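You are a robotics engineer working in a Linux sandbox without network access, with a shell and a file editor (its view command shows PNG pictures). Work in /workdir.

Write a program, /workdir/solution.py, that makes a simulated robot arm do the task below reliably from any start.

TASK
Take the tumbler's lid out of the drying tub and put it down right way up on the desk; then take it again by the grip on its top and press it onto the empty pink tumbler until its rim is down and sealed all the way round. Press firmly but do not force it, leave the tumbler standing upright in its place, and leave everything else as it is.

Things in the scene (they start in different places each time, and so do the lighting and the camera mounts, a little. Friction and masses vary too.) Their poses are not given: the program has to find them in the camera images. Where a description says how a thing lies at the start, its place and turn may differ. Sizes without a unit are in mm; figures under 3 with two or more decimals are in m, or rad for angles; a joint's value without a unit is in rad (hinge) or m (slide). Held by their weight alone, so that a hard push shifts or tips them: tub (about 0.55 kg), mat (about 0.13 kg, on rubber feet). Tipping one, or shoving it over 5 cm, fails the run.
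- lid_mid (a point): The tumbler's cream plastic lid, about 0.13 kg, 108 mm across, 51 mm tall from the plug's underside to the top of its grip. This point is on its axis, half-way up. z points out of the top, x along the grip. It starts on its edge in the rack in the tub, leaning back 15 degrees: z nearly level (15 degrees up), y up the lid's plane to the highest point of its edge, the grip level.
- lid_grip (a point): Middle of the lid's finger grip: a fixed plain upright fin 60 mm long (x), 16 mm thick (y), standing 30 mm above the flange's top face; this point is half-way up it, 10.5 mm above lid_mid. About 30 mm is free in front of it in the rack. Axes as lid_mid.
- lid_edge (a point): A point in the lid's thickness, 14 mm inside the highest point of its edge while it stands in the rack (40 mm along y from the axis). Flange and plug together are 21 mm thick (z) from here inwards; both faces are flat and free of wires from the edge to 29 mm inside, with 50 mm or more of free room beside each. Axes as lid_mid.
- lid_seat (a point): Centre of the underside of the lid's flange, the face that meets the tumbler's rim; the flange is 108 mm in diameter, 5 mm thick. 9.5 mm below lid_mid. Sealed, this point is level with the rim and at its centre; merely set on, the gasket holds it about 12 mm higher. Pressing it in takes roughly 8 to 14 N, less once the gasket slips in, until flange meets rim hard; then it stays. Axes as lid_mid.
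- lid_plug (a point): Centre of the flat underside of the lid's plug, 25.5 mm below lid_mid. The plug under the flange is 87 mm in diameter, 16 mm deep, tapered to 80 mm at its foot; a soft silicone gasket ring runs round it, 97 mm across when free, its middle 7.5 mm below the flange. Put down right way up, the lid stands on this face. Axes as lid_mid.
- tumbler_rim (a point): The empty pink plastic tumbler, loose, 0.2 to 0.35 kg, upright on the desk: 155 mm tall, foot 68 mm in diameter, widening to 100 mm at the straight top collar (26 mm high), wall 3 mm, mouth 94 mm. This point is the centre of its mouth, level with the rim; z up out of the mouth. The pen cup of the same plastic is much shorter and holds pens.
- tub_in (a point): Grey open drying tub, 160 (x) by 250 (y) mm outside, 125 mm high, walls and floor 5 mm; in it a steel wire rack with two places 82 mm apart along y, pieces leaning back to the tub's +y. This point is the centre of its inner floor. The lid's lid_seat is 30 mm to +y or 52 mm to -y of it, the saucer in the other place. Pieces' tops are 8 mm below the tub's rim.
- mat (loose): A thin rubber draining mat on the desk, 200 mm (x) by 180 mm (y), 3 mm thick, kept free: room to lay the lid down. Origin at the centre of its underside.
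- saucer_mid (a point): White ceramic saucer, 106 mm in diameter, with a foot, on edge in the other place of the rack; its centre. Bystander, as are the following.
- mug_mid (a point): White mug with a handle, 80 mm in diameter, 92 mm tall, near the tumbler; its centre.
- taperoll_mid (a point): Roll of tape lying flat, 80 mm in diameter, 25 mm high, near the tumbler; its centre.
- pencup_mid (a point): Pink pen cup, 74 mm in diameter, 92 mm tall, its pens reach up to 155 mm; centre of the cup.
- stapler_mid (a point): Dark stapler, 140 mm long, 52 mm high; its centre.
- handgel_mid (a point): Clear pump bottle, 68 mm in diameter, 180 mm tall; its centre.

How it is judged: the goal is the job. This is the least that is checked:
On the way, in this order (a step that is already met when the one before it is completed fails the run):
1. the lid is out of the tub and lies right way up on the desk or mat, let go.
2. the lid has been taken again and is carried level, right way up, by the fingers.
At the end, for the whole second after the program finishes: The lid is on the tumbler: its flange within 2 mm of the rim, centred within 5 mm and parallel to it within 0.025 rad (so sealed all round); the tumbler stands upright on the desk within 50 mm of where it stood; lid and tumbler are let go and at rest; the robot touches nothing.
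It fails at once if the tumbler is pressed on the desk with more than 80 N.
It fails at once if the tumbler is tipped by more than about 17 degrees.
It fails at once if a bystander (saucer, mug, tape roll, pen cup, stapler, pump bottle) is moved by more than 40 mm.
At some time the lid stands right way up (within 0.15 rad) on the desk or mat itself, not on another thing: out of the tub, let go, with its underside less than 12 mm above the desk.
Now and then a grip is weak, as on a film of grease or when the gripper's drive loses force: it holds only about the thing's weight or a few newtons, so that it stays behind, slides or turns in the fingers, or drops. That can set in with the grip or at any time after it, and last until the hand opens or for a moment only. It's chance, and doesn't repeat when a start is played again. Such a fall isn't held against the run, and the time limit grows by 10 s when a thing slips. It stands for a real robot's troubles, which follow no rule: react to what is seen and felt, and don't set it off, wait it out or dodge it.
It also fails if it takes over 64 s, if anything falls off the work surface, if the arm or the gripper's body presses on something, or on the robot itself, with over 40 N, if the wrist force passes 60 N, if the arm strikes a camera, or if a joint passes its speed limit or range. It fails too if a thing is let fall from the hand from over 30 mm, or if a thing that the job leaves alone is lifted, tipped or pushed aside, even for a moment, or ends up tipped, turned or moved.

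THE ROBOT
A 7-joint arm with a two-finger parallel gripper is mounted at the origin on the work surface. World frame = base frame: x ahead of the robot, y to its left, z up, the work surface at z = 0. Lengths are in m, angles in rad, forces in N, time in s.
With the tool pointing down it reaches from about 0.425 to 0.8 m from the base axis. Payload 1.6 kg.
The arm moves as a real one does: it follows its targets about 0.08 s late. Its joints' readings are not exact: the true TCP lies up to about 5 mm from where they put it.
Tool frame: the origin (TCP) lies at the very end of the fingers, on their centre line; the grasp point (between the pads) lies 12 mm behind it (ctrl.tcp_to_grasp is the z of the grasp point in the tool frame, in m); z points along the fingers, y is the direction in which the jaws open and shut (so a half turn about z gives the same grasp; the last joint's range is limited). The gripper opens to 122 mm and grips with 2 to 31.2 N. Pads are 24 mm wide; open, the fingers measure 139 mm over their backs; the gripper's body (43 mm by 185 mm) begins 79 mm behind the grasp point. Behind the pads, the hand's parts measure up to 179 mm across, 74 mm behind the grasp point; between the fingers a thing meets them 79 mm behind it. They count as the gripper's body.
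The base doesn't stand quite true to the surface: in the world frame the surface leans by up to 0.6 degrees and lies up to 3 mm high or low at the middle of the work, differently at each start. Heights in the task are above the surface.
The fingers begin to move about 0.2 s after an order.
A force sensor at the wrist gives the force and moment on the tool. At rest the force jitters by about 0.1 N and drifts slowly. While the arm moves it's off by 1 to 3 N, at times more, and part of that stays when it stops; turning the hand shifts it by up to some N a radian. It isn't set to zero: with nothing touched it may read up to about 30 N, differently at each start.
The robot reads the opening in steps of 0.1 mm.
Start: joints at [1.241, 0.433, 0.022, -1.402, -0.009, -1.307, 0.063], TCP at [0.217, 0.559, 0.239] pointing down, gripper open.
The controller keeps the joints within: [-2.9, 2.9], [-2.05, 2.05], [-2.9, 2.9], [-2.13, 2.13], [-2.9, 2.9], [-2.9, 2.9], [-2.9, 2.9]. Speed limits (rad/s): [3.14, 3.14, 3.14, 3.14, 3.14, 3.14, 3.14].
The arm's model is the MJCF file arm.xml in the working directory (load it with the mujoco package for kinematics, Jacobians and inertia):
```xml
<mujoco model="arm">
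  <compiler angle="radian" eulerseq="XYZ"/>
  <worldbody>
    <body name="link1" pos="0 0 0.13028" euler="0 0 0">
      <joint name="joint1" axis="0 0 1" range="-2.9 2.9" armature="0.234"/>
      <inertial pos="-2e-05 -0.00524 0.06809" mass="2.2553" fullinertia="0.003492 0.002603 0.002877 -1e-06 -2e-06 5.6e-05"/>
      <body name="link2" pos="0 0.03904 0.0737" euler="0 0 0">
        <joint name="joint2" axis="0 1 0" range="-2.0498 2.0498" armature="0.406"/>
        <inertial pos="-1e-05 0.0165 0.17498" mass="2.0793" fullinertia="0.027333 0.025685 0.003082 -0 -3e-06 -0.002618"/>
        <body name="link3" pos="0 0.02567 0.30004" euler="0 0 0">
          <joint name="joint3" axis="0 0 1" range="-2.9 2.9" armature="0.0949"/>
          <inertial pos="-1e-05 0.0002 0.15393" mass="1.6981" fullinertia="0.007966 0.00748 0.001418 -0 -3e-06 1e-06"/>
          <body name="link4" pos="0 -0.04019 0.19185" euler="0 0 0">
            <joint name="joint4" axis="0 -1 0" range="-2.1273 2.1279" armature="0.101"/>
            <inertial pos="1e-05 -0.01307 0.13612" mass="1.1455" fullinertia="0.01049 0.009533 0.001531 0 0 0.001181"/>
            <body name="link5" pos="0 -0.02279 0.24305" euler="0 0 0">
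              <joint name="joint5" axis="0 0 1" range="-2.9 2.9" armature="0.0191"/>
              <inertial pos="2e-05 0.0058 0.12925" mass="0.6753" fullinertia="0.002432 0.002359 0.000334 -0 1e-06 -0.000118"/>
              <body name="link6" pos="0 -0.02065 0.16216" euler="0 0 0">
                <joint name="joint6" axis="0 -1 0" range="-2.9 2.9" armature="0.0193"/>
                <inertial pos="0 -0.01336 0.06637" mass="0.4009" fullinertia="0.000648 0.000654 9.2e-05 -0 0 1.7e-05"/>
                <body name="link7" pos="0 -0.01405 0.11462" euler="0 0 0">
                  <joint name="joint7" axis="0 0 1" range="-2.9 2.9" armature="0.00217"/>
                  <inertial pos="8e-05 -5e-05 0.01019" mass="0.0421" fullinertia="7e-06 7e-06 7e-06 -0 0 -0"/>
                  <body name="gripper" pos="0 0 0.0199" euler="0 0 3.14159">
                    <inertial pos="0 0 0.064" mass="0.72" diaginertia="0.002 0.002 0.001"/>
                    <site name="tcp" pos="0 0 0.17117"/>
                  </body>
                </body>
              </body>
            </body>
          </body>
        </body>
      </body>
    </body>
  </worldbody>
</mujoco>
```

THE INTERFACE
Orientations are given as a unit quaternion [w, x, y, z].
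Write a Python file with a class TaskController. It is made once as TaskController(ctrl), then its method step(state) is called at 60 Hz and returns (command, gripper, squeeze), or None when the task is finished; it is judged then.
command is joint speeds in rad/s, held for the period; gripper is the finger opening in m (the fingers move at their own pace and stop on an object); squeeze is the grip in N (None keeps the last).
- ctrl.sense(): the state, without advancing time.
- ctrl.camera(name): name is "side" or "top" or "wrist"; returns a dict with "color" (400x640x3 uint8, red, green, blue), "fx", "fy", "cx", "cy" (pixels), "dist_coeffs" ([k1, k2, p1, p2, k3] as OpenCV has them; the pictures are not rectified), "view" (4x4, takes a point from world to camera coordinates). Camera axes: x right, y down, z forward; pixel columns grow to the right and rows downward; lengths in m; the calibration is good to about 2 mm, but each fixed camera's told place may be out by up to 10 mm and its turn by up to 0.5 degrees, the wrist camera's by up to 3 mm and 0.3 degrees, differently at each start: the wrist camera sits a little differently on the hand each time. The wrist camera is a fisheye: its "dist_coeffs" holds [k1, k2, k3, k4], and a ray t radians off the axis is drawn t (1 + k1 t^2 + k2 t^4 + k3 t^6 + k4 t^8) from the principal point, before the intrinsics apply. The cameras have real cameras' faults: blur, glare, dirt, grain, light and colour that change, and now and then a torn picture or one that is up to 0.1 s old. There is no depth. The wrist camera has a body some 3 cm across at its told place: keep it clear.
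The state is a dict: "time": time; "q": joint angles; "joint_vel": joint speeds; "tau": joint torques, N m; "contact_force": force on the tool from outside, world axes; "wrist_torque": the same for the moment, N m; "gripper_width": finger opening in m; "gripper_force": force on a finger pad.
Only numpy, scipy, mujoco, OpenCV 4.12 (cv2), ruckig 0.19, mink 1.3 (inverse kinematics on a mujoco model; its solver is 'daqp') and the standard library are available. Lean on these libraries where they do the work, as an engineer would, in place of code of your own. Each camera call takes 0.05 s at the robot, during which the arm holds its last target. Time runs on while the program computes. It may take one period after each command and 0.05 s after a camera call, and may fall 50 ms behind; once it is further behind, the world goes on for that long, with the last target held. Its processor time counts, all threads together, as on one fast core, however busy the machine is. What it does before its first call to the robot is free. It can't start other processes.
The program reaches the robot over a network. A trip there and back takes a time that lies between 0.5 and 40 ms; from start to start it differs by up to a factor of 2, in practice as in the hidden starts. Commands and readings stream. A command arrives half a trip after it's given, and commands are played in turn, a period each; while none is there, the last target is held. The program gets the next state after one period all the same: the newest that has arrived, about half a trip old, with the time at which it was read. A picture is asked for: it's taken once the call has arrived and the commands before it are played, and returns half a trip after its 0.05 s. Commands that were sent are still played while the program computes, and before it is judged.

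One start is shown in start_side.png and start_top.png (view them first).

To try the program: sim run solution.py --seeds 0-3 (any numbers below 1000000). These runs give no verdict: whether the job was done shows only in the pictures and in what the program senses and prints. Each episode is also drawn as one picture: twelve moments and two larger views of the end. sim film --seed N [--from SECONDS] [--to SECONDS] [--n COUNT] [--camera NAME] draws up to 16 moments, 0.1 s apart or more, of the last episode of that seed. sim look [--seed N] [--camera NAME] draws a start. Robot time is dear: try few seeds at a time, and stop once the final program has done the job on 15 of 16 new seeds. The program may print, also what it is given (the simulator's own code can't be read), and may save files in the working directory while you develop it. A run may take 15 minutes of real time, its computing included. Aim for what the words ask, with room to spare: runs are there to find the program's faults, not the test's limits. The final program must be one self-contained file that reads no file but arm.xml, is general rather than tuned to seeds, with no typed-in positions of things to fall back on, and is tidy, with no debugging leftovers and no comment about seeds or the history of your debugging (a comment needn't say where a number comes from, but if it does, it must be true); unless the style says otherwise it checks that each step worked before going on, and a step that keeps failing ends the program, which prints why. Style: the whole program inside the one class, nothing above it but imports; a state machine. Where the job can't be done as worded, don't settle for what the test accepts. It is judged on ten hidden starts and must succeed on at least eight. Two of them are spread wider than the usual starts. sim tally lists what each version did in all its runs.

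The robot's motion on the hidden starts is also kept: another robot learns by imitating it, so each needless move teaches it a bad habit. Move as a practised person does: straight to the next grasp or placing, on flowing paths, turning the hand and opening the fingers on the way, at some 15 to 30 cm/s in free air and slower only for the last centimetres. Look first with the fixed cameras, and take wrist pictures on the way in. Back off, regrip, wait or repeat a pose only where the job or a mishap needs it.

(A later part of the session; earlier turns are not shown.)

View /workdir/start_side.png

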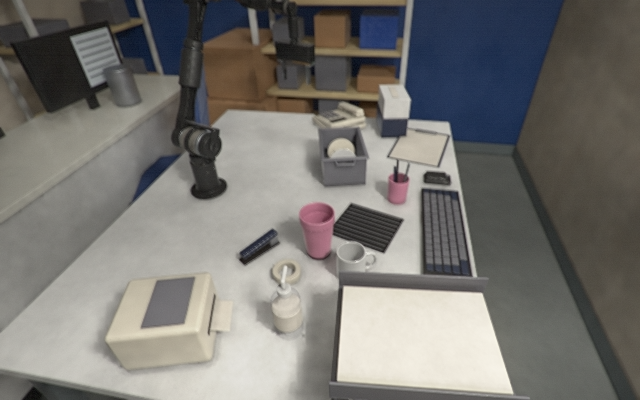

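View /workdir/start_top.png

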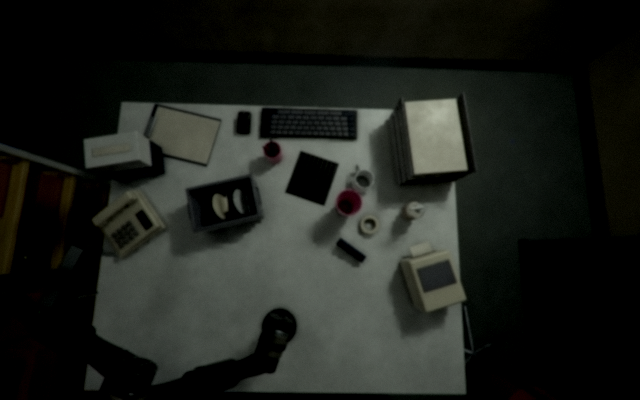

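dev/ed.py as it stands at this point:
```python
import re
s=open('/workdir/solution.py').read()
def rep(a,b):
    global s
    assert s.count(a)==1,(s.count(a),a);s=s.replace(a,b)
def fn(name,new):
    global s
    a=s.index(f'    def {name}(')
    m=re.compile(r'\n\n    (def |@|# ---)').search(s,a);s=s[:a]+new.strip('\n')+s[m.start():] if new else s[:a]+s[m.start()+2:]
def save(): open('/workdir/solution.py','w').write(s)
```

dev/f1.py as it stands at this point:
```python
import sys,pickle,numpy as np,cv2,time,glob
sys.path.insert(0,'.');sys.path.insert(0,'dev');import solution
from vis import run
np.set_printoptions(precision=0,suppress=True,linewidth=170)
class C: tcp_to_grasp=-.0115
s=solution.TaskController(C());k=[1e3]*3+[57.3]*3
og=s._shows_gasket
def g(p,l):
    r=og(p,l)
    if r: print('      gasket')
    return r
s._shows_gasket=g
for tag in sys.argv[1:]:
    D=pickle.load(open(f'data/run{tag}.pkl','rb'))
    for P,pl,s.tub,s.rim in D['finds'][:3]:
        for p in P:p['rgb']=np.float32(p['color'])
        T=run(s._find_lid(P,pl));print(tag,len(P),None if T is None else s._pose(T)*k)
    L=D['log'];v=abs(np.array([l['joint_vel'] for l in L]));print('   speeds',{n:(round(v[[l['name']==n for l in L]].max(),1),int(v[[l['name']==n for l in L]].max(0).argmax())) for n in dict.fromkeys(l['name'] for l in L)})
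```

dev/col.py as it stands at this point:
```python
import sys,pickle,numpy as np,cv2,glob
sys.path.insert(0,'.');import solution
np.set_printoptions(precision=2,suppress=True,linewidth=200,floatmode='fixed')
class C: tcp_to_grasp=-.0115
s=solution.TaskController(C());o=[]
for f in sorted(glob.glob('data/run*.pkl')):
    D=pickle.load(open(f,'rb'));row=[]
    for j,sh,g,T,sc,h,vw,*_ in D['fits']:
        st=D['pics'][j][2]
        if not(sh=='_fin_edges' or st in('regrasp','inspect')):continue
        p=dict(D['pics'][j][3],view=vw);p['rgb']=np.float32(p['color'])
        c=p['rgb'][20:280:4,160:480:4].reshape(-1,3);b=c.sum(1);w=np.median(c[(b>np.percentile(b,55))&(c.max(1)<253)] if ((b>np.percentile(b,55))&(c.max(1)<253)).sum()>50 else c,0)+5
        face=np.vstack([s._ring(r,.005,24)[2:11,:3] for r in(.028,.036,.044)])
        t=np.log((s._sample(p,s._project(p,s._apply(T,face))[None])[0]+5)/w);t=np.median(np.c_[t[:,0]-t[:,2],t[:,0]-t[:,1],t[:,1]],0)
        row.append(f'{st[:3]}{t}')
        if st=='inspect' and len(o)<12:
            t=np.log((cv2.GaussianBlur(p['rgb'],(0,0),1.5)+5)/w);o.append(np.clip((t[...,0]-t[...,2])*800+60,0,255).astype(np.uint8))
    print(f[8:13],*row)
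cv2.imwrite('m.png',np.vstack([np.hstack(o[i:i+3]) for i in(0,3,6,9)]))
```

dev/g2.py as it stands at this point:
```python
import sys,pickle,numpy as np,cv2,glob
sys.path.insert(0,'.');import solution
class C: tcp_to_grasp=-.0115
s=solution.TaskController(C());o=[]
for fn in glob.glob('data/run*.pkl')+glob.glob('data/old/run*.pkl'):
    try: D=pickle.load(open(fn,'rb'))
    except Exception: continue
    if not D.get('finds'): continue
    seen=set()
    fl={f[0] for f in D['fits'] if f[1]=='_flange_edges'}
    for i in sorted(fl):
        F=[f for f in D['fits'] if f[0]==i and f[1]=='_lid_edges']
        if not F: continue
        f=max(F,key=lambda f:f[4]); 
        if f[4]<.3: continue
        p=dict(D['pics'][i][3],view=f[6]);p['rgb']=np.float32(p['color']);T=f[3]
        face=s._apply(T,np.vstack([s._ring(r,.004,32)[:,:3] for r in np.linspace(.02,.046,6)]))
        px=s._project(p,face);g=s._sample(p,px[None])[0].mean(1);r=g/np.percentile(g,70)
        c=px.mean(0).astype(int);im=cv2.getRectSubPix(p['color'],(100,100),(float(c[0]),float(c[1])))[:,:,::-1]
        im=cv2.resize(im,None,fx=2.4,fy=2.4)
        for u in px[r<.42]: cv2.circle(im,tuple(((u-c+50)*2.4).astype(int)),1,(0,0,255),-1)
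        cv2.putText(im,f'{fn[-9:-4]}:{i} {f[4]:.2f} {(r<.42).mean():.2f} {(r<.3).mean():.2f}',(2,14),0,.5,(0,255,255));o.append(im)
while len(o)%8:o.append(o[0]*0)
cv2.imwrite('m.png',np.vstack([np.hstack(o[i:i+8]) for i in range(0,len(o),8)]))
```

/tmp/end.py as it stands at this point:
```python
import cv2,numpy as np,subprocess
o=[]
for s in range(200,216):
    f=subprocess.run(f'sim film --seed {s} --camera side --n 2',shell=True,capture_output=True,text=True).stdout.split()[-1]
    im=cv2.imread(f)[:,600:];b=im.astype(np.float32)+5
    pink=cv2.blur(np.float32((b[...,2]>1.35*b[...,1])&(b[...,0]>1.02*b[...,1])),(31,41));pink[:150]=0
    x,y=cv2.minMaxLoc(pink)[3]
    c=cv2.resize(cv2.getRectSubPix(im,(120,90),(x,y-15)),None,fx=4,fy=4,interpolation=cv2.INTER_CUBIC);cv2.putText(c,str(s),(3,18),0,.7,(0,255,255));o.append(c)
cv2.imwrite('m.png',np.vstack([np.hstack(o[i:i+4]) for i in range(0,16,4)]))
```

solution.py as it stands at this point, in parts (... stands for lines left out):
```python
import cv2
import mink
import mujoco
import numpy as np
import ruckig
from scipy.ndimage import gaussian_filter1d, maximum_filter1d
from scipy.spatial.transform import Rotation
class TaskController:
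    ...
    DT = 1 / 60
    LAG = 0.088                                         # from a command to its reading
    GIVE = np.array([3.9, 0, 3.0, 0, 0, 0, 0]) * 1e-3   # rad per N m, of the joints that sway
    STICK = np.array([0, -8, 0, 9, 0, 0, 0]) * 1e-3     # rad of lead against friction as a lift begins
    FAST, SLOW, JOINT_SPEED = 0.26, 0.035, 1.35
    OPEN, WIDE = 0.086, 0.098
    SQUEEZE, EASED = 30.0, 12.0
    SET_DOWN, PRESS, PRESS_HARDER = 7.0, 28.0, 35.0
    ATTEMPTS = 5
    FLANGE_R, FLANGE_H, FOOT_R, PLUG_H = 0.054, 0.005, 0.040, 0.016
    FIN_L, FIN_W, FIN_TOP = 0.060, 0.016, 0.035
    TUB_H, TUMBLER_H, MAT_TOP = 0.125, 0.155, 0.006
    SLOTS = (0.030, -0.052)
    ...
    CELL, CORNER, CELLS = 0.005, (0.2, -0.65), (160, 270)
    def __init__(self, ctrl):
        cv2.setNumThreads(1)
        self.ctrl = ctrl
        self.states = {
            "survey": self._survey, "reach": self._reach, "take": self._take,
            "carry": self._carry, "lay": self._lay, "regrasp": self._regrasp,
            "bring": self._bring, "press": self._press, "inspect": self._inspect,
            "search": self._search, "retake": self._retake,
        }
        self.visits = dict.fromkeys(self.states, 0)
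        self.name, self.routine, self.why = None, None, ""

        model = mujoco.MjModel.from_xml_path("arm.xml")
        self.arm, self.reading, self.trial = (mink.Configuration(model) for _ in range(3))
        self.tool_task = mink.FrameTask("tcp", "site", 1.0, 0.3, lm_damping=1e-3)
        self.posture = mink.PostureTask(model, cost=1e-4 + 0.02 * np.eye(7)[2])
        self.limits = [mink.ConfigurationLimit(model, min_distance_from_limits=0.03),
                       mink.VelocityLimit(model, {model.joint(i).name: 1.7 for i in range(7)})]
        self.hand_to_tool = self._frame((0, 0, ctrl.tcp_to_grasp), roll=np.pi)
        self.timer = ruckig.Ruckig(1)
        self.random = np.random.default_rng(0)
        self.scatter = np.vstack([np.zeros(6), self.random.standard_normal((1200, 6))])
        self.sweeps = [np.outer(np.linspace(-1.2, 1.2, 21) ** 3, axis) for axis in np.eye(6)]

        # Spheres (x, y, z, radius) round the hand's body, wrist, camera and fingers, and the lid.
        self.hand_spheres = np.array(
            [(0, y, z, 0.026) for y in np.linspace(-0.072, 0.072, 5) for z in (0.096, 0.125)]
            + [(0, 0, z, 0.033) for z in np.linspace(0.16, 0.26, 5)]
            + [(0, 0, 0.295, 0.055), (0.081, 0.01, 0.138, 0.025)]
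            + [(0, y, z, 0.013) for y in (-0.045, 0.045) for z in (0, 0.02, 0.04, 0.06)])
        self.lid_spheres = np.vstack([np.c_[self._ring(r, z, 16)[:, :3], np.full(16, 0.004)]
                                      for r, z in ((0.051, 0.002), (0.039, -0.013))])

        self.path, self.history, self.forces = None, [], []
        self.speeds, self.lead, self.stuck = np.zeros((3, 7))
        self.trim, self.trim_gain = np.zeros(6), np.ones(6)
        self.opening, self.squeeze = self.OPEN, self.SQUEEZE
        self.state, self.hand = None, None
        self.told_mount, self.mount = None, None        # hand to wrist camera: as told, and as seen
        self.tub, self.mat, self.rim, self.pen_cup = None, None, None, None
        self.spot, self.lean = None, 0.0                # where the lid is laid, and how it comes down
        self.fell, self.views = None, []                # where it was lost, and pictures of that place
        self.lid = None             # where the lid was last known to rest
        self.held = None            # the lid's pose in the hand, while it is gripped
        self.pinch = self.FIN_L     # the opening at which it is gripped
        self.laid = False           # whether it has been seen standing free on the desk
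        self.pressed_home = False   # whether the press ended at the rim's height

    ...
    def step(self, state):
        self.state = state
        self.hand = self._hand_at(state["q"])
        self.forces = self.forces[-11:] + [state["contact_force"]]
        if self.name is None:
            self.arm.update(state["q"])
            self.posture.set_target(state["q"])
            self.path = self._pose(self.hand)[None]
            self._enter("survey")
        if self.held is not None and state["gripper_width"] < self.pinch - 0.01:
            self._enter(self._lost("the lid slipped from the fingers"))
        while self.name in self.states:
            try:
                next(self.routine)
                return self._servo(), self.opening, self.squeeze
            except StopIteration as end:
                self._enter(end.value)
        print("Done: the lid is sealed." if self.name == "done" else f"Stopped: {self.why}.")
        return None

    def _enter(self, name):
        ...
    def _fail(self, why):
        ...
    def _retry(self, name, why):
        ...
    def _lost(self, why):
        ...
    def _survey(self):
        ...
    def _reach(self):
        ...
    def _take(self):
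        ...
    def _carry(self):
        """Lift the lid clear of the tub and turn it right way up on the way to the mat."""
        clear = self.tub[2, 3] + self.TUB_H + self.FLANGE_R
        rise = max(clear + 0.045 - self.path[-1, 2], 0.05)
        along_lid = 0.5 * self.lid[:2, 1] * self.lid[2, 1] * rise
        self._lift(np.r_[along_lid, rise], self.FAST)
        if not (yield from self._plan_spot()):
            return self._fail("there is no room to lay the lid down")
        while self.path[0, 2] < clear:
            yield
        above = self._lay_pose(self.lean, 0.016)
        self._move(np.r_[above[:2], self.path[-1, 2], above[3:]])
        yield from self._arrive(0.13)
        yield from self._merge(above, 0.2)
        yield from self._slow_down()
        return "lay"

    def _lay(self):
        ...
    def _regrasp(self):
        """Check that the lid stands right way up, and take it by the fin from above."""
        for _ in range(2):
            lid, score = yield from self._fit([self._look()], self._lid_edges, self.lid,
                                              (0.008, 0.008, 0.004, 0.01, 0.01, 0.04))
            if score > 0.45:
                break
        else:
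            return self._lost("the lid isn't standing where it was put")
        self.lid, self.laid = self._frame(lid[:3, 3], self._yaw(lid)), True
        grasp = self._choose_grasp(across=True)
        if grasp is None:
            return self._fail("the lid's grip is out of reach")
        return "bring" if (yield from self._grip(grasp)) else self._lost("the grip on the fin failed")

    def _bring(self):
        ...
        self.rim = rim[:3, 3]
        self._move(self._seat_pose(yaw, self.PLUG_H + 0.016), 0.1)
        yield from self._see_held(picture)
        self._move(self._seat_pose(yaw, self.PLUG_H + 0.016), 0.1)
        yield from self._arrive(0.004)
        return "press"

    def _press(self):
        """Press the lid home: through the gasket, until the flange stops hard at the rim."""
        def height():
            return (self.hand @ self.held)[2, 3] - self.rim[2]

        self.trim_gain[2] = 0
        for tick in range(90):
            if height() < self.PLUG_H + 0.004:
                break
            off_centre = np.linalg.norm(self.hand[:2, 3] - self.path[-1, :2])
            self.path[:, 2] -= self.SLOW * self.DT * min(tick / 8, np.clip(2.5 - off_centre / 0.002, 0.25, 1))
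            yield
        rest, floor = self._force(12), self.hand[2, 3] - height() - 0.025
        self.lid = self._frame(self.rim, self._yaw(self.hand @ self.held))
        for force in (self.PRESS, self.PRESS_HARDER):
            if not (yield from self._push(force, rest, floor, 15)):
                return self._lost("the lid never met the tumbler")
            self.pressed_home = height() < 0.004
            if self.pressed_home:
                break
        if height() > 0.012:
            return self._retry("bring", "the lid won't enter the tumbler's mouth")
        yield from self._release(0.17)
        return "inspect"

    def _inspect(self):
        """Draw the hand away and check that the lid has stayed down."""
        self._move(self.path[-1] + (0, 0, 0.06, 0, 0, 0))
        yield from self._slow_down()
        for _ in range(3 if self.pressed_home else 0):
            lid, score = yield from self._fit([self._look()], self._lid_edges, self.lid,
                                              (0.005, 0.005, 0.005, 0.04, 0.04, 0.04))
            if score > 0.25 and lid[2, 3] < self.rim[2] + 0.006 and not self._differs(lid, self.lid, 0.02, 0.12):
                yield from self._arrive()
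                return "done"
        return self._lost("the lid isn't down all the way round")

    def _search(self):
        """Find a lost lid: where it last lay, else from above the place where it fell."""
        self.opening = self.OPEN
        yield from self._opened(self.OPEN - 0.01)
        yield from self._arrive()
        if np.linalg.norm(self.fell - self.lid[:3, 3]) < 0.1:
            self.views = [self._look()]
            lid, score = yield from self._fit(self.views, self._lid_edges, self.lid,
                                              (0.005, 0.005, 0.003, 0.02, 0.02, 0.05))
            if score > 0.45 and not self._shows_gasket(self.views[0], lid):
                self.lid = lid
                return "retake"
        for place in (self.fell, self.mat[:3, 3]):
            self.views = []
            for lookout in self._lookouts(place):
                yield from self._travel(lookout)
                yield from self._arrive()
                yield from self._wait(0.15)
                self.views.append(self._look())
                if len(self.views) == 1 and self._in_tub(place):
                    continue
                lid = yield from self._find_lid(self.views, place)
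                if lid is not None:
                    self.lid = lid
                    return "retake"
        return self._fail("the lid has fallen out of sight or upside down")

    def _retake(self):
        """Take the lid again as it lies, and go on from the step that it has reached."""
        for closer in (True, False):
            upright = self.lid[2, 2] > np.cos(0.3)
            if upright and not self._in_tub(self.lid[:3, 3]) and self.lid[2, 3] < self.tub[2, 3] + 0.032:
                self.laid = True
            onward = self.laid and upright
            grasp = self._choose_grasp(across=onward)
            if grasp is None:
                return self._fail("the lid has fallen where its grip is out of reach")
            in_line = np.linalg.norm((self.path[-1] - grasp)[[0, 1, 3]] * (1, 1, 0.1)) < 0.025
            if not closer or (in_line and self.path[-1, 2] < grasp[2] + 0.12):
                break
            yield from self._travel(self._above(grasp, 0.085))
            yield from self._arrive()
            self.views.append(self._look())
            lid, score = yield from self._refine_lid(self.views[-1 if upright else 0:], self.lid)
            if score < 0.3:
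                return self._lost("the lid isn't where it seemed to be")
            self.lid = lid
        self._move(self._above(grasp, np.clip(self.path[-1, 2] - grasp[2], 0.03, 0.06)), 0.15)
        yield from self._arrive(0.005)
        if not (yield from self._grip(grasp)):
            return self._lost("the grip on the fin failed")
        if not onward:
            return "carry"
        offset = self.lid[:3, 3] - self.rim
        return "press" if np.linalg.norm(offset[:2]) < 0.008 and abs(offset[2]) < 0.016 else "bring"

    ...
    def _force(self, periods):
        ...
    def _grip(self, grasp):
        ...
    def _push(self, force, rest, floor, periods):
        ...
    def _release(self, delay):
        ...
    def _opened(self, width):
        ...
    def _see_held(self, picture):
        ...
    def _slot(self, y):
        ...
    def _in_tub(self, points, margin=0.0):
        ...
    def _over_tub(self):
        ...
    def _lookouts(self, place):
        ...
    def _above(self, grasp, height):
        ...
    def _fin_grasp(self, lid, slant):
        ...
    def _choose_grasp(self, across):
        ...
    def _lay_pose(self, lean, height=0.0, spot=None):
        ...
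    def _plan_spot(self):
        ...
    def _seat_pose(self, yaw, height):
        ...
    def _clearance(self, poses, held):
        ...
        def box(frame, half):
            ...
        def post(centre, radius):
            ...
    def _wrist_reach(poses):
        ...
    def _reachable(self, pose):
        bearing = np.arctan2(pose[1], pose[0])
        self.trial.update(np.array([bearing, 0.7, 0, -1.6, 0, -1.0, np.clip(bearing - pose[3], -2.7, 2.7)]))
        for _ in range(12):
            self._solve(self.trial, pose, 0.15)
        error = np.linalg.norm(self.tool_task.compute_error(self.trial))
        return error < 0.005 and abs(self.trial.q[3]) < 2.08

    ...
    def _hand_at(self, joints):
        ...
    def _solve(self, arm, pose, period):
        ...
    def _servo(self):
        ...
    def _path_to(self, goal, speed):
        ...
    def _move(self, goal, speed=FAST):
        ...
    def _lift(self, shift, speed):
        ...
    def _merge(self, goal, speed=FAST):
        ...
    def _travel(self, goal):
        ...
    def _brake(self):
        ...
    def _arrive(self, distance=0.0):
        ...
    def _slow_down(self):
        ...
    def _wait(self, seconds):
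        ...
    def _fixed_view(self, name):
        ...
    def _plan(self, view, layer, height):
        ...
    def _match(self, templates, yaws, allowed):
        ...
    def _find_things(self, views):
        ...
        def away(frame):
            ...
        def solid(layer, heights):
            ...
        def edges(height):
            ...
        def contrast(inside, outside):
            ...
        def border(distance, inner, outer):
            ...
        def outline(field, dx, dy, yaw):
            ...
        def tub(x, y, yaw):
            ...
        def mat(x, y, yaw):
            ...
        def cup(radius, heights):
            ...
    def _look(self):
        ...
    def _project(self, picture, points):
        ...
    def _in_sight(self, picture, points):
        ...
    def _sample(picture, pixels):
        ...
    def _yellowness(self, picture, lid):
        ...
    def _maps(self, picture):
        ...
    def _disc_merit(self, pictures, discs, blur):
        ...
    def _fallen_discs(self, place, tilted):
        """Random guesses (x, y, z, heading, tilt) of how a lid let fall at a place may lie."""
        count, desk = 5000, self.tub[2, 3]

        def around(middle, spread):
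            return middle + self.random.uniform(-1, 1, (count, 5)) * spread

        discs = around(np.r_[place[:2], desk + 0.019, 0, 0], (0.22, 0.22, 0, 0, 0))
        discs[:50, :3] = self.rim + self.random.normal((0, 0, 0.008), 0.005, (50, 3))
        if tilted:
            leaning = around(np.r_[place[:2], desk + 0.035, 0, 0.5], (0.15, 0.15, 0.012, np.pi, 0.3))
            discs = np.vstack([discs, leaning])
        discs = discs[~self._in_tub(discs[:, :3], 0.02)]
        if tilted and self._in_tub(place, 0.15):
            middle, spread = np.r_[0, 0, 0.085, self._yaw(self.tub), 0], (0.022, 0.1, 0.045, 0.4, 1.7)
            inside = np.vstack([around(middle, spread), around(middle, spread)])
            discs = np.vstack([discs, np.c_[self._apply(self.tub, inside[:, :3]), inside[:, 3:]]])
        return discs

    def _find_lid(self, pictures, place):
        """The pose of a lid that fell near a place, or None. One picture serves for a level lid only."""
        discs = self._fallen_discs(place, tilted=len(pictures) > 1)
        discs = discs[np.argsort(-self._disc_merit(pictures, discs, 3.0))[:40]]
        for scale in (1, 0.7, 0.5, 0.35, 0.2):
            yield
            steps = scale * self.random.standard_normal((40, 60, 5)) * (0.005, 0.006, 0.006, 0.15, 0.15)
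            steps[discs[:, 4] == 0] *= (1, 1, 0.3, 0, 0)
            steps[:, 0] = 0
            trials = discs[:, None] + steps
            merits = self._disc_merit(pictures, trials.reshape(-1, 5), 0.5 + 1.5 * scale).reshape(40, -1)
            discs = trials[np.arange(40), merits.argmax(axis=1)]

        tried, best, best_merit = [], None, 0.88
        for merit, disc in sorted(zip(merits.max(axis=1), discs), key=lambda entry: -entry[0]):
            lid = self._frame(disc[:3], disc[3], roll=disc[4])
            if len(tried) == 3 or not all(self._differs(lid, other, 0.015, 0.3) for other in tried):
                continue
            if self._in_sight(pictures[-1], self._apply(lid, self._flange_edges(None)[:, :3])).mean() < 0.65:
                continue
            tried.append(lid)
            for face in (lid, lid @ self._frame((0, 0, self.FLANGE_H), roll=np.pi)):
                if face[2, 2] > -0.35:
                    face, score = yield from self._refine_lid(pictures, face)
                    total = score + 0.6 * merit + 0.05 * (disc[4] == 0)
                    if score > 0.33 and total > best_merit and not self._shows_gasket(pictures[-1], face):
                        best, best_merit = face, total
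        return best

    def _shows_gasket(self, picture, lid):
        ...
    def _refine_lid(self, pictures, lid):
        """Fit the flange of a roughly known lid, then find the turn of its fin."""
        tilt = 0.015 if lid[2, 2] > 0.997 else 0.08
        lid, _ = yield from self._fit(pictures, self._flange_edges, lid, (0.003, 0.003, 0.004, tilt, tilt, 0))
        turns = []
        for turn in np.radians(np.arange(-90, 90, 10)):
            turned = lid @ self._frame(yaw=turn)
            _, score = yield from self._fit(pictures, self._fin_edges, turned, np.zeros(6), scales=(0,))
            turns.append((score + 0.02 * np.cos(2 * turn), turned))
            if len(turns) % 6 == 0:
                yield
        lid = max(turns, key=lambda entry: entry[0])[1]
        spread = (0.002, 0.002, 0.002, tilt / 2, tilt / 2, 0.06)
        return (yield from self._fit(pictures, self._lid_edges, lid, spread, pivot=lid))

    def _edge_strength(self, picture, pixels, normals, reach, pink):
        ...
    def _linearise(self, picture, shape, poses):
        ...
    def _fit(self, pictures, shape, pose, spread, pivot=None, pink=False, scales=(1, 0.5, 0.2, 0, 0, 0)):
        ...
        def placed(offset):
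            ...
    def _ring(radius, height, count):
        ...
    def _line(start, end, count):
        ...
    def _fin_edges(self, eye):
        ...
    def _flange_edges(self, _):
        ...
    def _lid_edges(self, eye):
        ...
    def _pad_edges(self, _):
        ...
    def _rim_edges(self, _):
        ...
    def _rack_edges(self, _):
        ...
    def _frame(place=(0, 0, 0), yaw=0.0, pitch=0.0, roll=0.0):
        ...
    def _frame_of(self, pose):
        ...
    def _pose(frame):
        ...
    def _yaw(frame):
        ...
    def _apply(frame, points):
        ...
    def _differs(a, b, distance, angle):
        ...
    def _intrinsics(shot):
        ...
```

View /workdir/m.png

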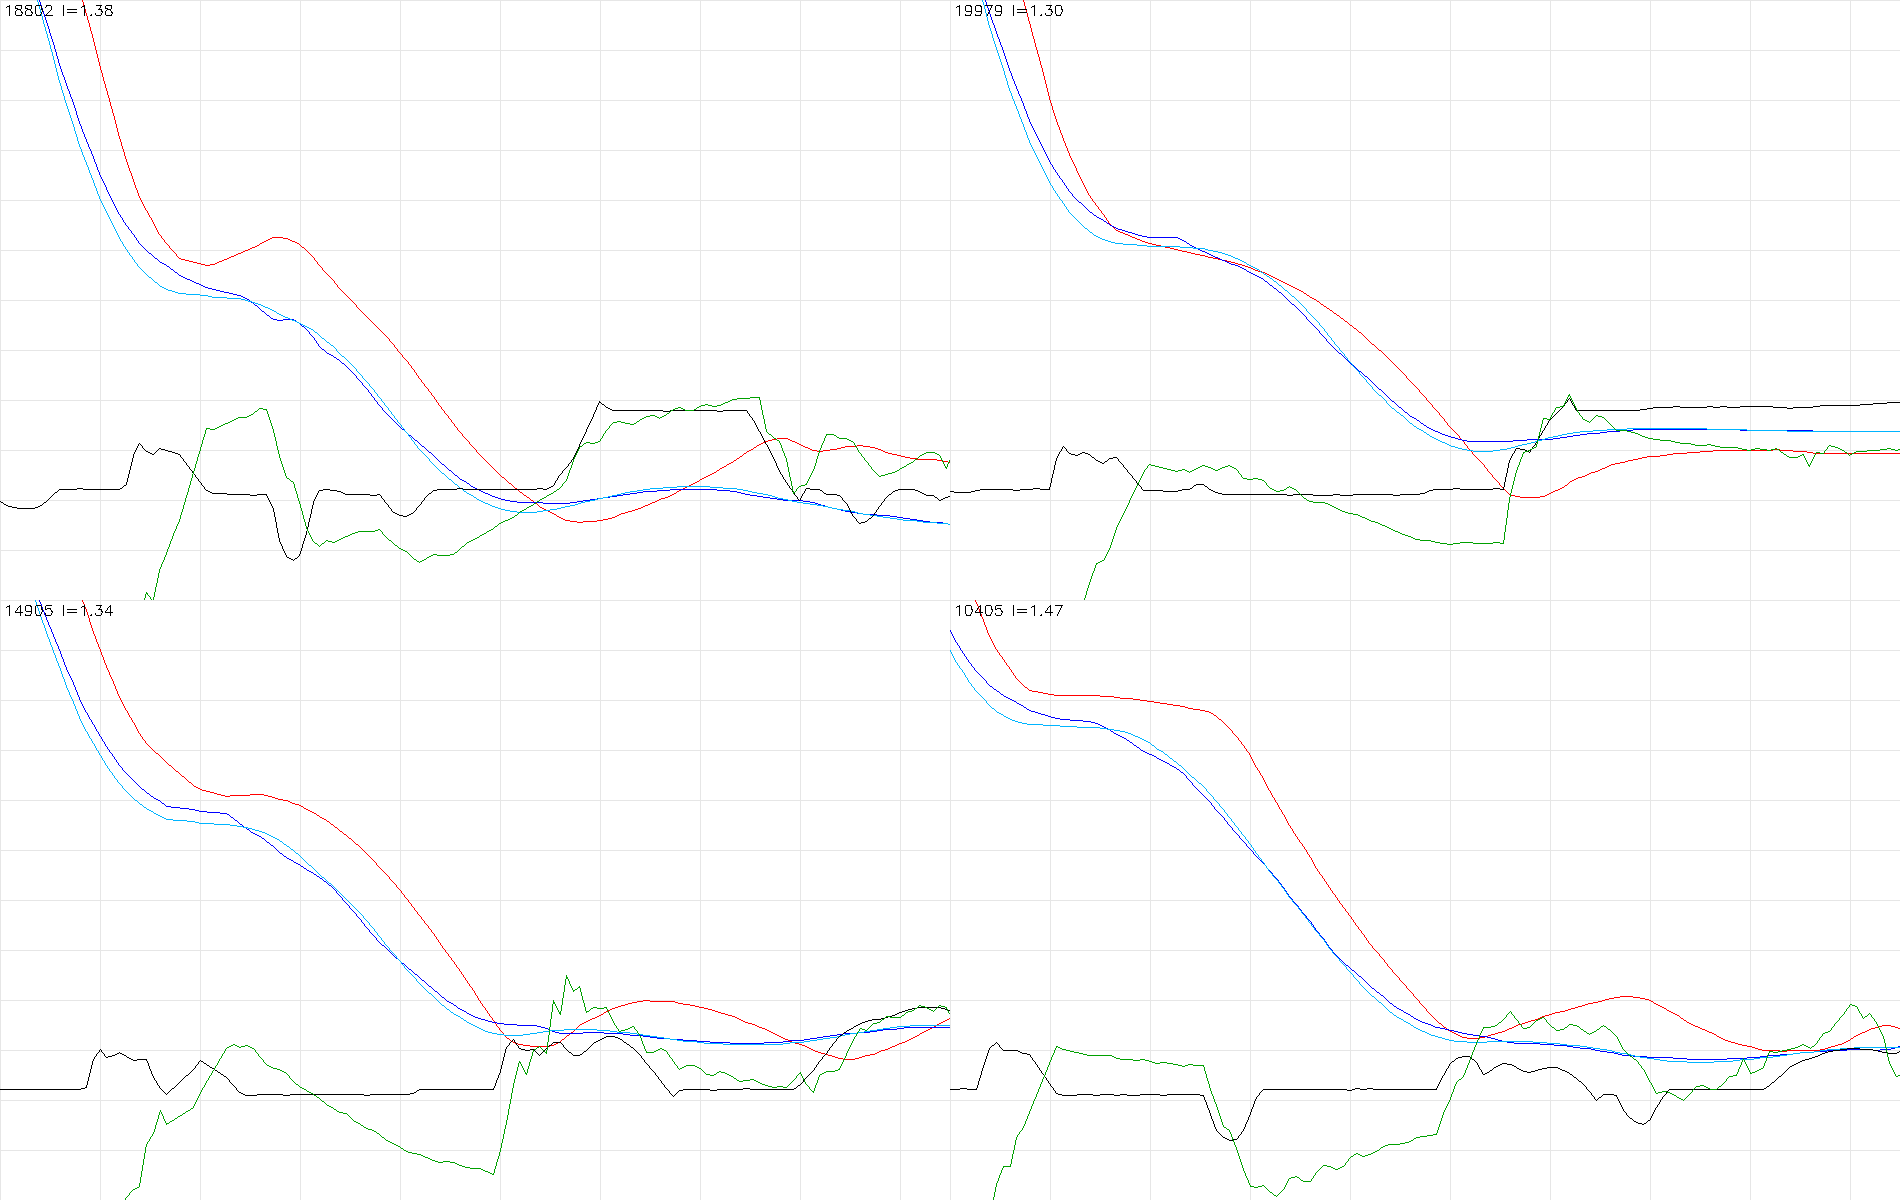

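```bash
cd /workdir && cat > dev/g3.py <<'E'
import sys,pickle,numpy as np,cv2,glob
sys.path.insert(0,'.');import solution
class C: tcp_to_grasp=-.0115
s=solution.TaskController(C());o=[]
for fn in glob.glob('data/run*.pkl')+glob.glob('data/old/run*.pkl'):
    try: D=pickle.load(open(fn,'rb'))
    except Exception: continue
    if not D.get('finds') or (fn.startswith('data/old') and fn[-9:-4] in('20039','11608','15419')): continue
    for i in sorted({f[0] for f in D['fits'] if f[1]=='_flange_edges'}):
        F=[f for f in D['fits'] if f[0]==i and f[1]=='_lid_edges']
        if not F: continue
        f=max(F,key=lambda f:f[4]); 
        if f[4]<.33: continue
        p=dict(D['pics'][i][3],view=f[6],hand=f[5],opening=f[9]);p['rgb']=np.float32(p['color']);T=f[3]
        face=s._apply(T,np.vstack([s._ring(r,.004,32)[:,:3] for r in np.linspace(.02,.046,6)]));vis=s._in_sight(p,face)
        px=s._project(p,face);cream=cv2.remap(s._maps(p)[0],np.float32(px[vis][None]),None,1)[0] if vis.any() else np.zeros(1)
        eye=s._apply(np.linalg.inv(p['view']@T),np.zeros(3));ca=eye[2]/np.linalg.norm(eye)
        c=px.mean(0).astype(int).clip(0,(639,399));im=cv2.getRectSubPix(p['color'],(100,100),(float(c[0]),float(c[1])))[:,:,::-1]
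        im=cv2.resize(im,None,fx=2.1,fy=2.1)
        for u in px[-32:]: cv2.circle(im,tuple(((u-c+50)*2.1).astype(int)),1,(0,0,255),-1)
        cv2.putText(im,f'{fn[-9:-4]}:{i} s{f[4]:.2f} v{vis.mean():.2f}',(2,14),0,.5,(0,255,255));cv2.putText(im,f'cr{cream.mean():.2f} {(cream>.3).mean():.2f} a{ca:.2f}',(2,200),0,.5,(0,255,0));o.append(im)
while len(o)%9:o.append(o[0]*0)
cv2.imwrite('m.png',np.vstack([np.hstack(o[i:i+9]) for i in range(0,len(o),9)]))
E
python dev/g3.py; cat > /tmp/end.py <<'E'
import cv2,numpy as np,subprocess,sys
o=[]
for s in map(int,sys.argv[1:]):
    f=subprocess.run(f'sim film --seed {s} --camera side --n 2',shell=True,capture_output=True,text=True).stdout.split()[-1]
    im=cv2.imread(f);b=im[:,:600].astype(np.float32)+5
    pink=cv2.blur(np.float32((b[...,2]>1.25*b[...,1])&(b[...,0]>1.0*b[...,1])),(41,61));pink[:190]=0
    x,y=cv2.minMaxLoc(pink)[3]
    c=cv2.resize(cv2.getRectSubPix(im[:,600:].copy(),(80,76),(x,y-8)),None,fx=4,fy=4,interpolation=cv2.INTER_CUBIC);cv2.putText(c,str(s),(3,18),0,.7,(0,255,255));o.append(c)
while len(o)%6:o.append(o[0]*0)
cv2.imwrite('e.png',np.vstack([np.hstack(o[i:i+6]) for i in range(0,len(o),6)]))
E
python /tmp/end.py $(seq 200 215) 102 103 30 31 32 33 34 35
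```

View /workdir/m.png

View /workdir/e.png

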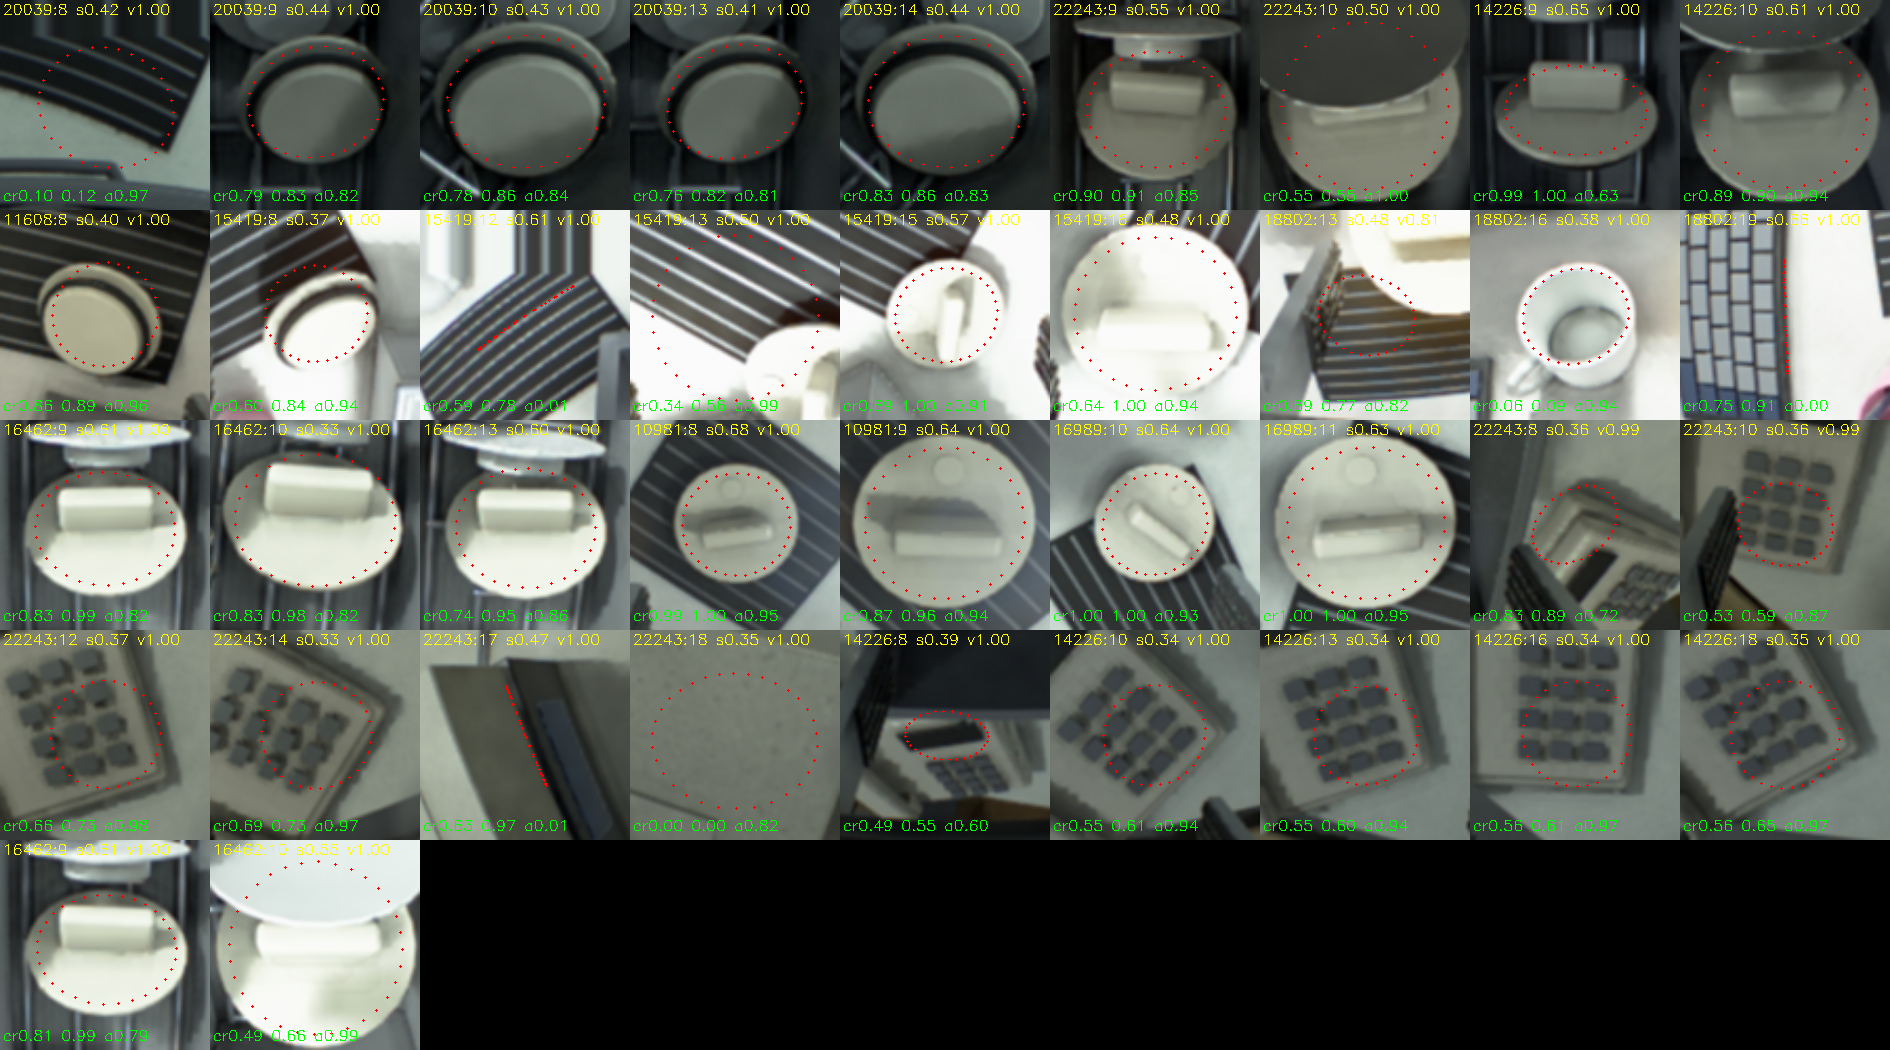

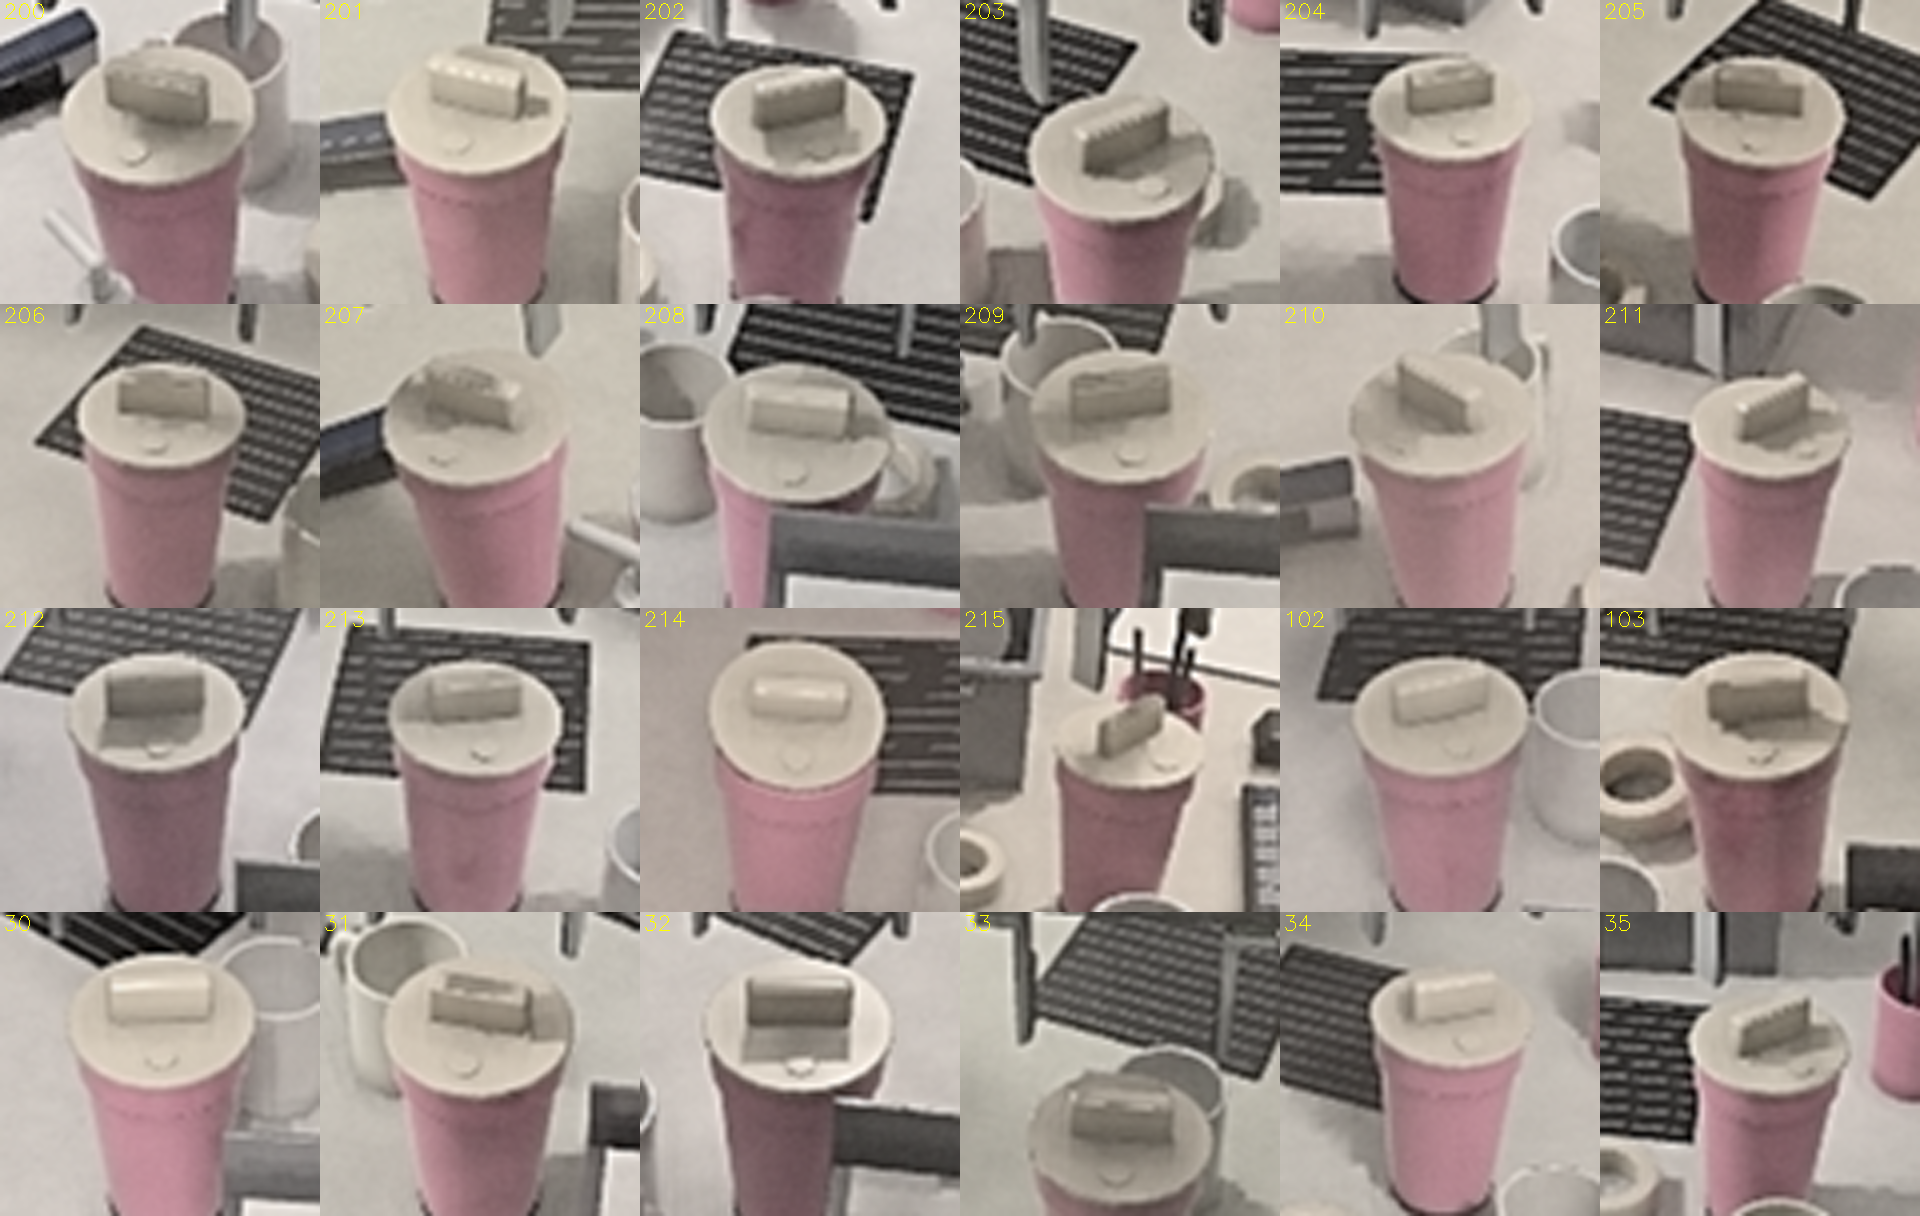

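```bash
cd /workdir && cp solution.py dev/solution_v11.py && cat > /tmp/e.py <<'E'
import sys;sys.path.insert(0,'dev')
from ed import rep,fn,save
fn('_press','''
    def _press(self):
        """Press the lid home: through the gasket, until the flange stops hard at the rim."""
        def height():
            return (self.hand @ self.held)[2, 3] - self.rim[2]

        # The arm drifts in its backlash: enter the mouth only when centred, and set to stay so.
        self.trim_gain[2] = 0
        offsets, speed = [], 0.0
        for _ in range(180):
            if height() < self.PLUG_H + 0.004:
                break
            offsets = offsets[-4:] + [self.hand[:2, 3] - self.path[-1, :2]]
            now, soon = np.linalg.norm([offsets[-1], offsets[-1] + 4 * (offsets[-1] - offsets[0])], axis=1)
            centred, high = (0.004 - max(now, soon)) / 0.002, (height() - self.PLUG_H - 0.008) / 0.005
            speed += 0.25 * (self.SLOW * np.clip(max(centred, high), 0, 1) - speed)
            self.path[:, 2] -= speed * self.DT
            yield
        rest, floor = self._force(12), self.hand[2, 3] - height() - 0.025
        self.lid = self._frame(self.rim, self._yaw(self.hand @ self.held))
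        for force in (self.PRESS, self.PRESS_HARDER):
            if not (yield from self._push(force, rest, floor, 15)):
                return self._lost("the lid never met the tumbler")
            if height() < 0.005:
                yield from self._release(0.17)
                return "inspect"
        # It has turned in the fingers, so it must be stood on the mat and taken afresh.
        yield from self._unload(0.4)
        return self._retry("carry", "the lid has caught on the tumbler's rim")
''')
fn('_inspect','''
    def _inspect(self):
        """Draw the hand away and check that the lid has stayed down."""
        self._move(self.path[-1] + (0, 0, 0.06, 0, 0, 0))
        yield from self._slow_down()
        for _ in range(3):
            lid, score = yield from self._fit([self._look()], self._lid_edges, self.lid,
                                              (0.005, 0.005, 0.005, 0.04, 0.04, 0.04))
            if score > 0.25 and lid[2, 3] < self.rim[2] + 0.006 and not self._differs(lid, self.lid, 0.02, 0.12):
                yield from self._arrive()
                return "done"
        return self._lost("the lid isn't down all the way round")
''')
rep("""        self.pressed_home = False   # whether the press ended at the rim's height
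""","")
fn('_release','''
    def _unload(self, delay):
        """Take the load off the hand."""
        self._move(np.r_[self.path[-1, :2], self.hand[2, 3] + 0.004, self.path[-1, 3:]])
        yield from self._wait(delay)

    def _release(self, delay):
        """Take the load off the hand, and after a delay open the fingers."""
        yield from self._unload(delay)
        self.held, self.opening = None, self.WIDE
        yield from self._opened(self.pinch + 0.006)
        self.trim_gain[2] = 1
''')
rep('''        clear = self.tub[2, 3] + self.TUB_H + self.FLANGE_R
        rise = max(clear + 0.045 - self.path[-1, 2], 0.05)
''','''        clear = max(self.tub[2, 3] + self.TUB_H + self.FLANGE_R, self.path[-1, 2] + 0.03)
        rise = clear + 0.045 - self.path[-1, 2]
''')
rep("Lift the lid clear of the tub and turn","Lift the lid clear and turn")
# search
rep("""            if score > 0.45 and not self._shows_gasket(self.views[0], lid):
""","""            if score > 0.45 and not self._shows_gasket(self.views[0], lid):
""")
rep("""                    if score > 0.33 and total > best_merit and not self._shows_gasket(pictures[-1], face):
""","""                    if score > 0.38 and total > best_merit and self._shows_top(pictures, face):
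""")
fn('_shows_gasket','''
    def _face_pixels(self, picture, lid):
        """A row of the pixels at which the lid's top face would be seen."""
        face = self._apply(lid, np.vstack([self._ring(r, 0.004, 32)[:, :3] for r in np.linspace(0.02, 0.046, 6)]))
        return np.float32(self._project(picture, face)[None, self._in_sight(picture, face)])

    def _shows_gasket(self, picture, lid):
        """Whether the face taken for the lid's top has the dark ring of its underside."""
        pixels = self._face_pixels(picture, lid)
        if not pixels.size:
            return False
        grey = self._sample(picture, pixels)[0].mean(axis=1)
        return np.mean(grey < 0.3 * np.percentile(grey, 70)) > 0.06

    def _shows_top(self, pictures, lid):
        """Whether the picture that faces this pose best shows a plain cream face there."""
        eyes = np.array([np.linalg.inv(picture["view"] @ lid)[:3, 3] for picture in pictures])
        facing = eyes[:, 2] / np.linalg.norm(eyes, axis=1)
        picture = pictures[facing.argmax()]
        pixels = self._face_pixels(picture, lid)
        if facing.max() < 0.25 or not pixels.size or self._shows_gasket(picture, lid):
            return False
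        return np.mean(cv2.remap(self._maps(picture)[0], pixels, None, cv2.INTER_LINEAR) > 0.3) > 0.82
''')
rep("""        discs[:50, :3] = self.rim + self.random.normal((0, 0, 0.008), 0.005, (50, 3))
""","""        discs[:600] = around(np.r_[self.rim + (0, 0, 0.01), 0, 0.15], (0.015, 0.015, 0.008, np.pi, 0.15))[:600]
""")
rep("return error < 0.005 and abs(self.trial.q[3]) < 2.08","return error < 0.005 and 0.4 < abs(self.trial.q[3]) < 2.08")
rep("""            self._enter(self._lost("the lid slipped from the fingers"))
""","""            self._enter(self._lost("the lid slipped from the fingers"))
        if len(self.path) > 600 or np.linalg.norm(self.hand[:3, 3] - self.path[0, :3]) > 0.08:
            self._enter(self._fail("the arm can't follow its path"))
""")
rep('''        return "press" if np.linalg.norm(offset[:2]) < 0.008 and abs(offset[2]) < 0.016 else "bring"''',
'''        seated = np.linalg.norm(offset[:2]) < 0.008 and abs(offset[2]) < 0.016 and self.lid[2, 2] > np.cos(0.13)
        return "press" if seated else "bring"''')
save()
E
python /tmp/e.py; cat > /tmp/x.py <<'E'
import pickle,glob,numpy as np
print(max(np.linalg.norm((l['pose']-l['ref'])[:3]) for f in glob.glob('data/run*.pkl') if '18802' not in f and '15419' not in f for l in pickle.load(open(f,'rb'))['log']))
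E
python /tmp/x.py; sed -i 's/^    for P,pl,s.tub,s.rim in D\[.finds.\]\[:3\]/    for P,pl,s.tub,s.rim in D["finds"][:5]/' dev/f1.py; cp data/old/run10981.pkl data/old/run16989.pkl data/; python dev/f1.py 18802 16462 22243 14226 20039 11608 15419 10981 16989| grep -v -e speeds -e gasket
```

```text
0.03678417037032188
18802 1 None
18802 1 None
18802 2 None
18802 1 None
18802 2 None
16462 2 None
16462 2 None
22243 2 None
14226 2 [437. 343.  62.  18.   7.  58.]
20039 1 None
20039 2 None
20039 1 None
20039 2 None
11608 1 None
15419 1 None
15419 1 None
15419 2 None
15419 1 [471. -40.  22. -61.   0.   0.]
10981 1 [576. -84.  22.  31.  -0.   0.]
16989 1 [ 469. -115.   25.   -9.    0.    0.]
```

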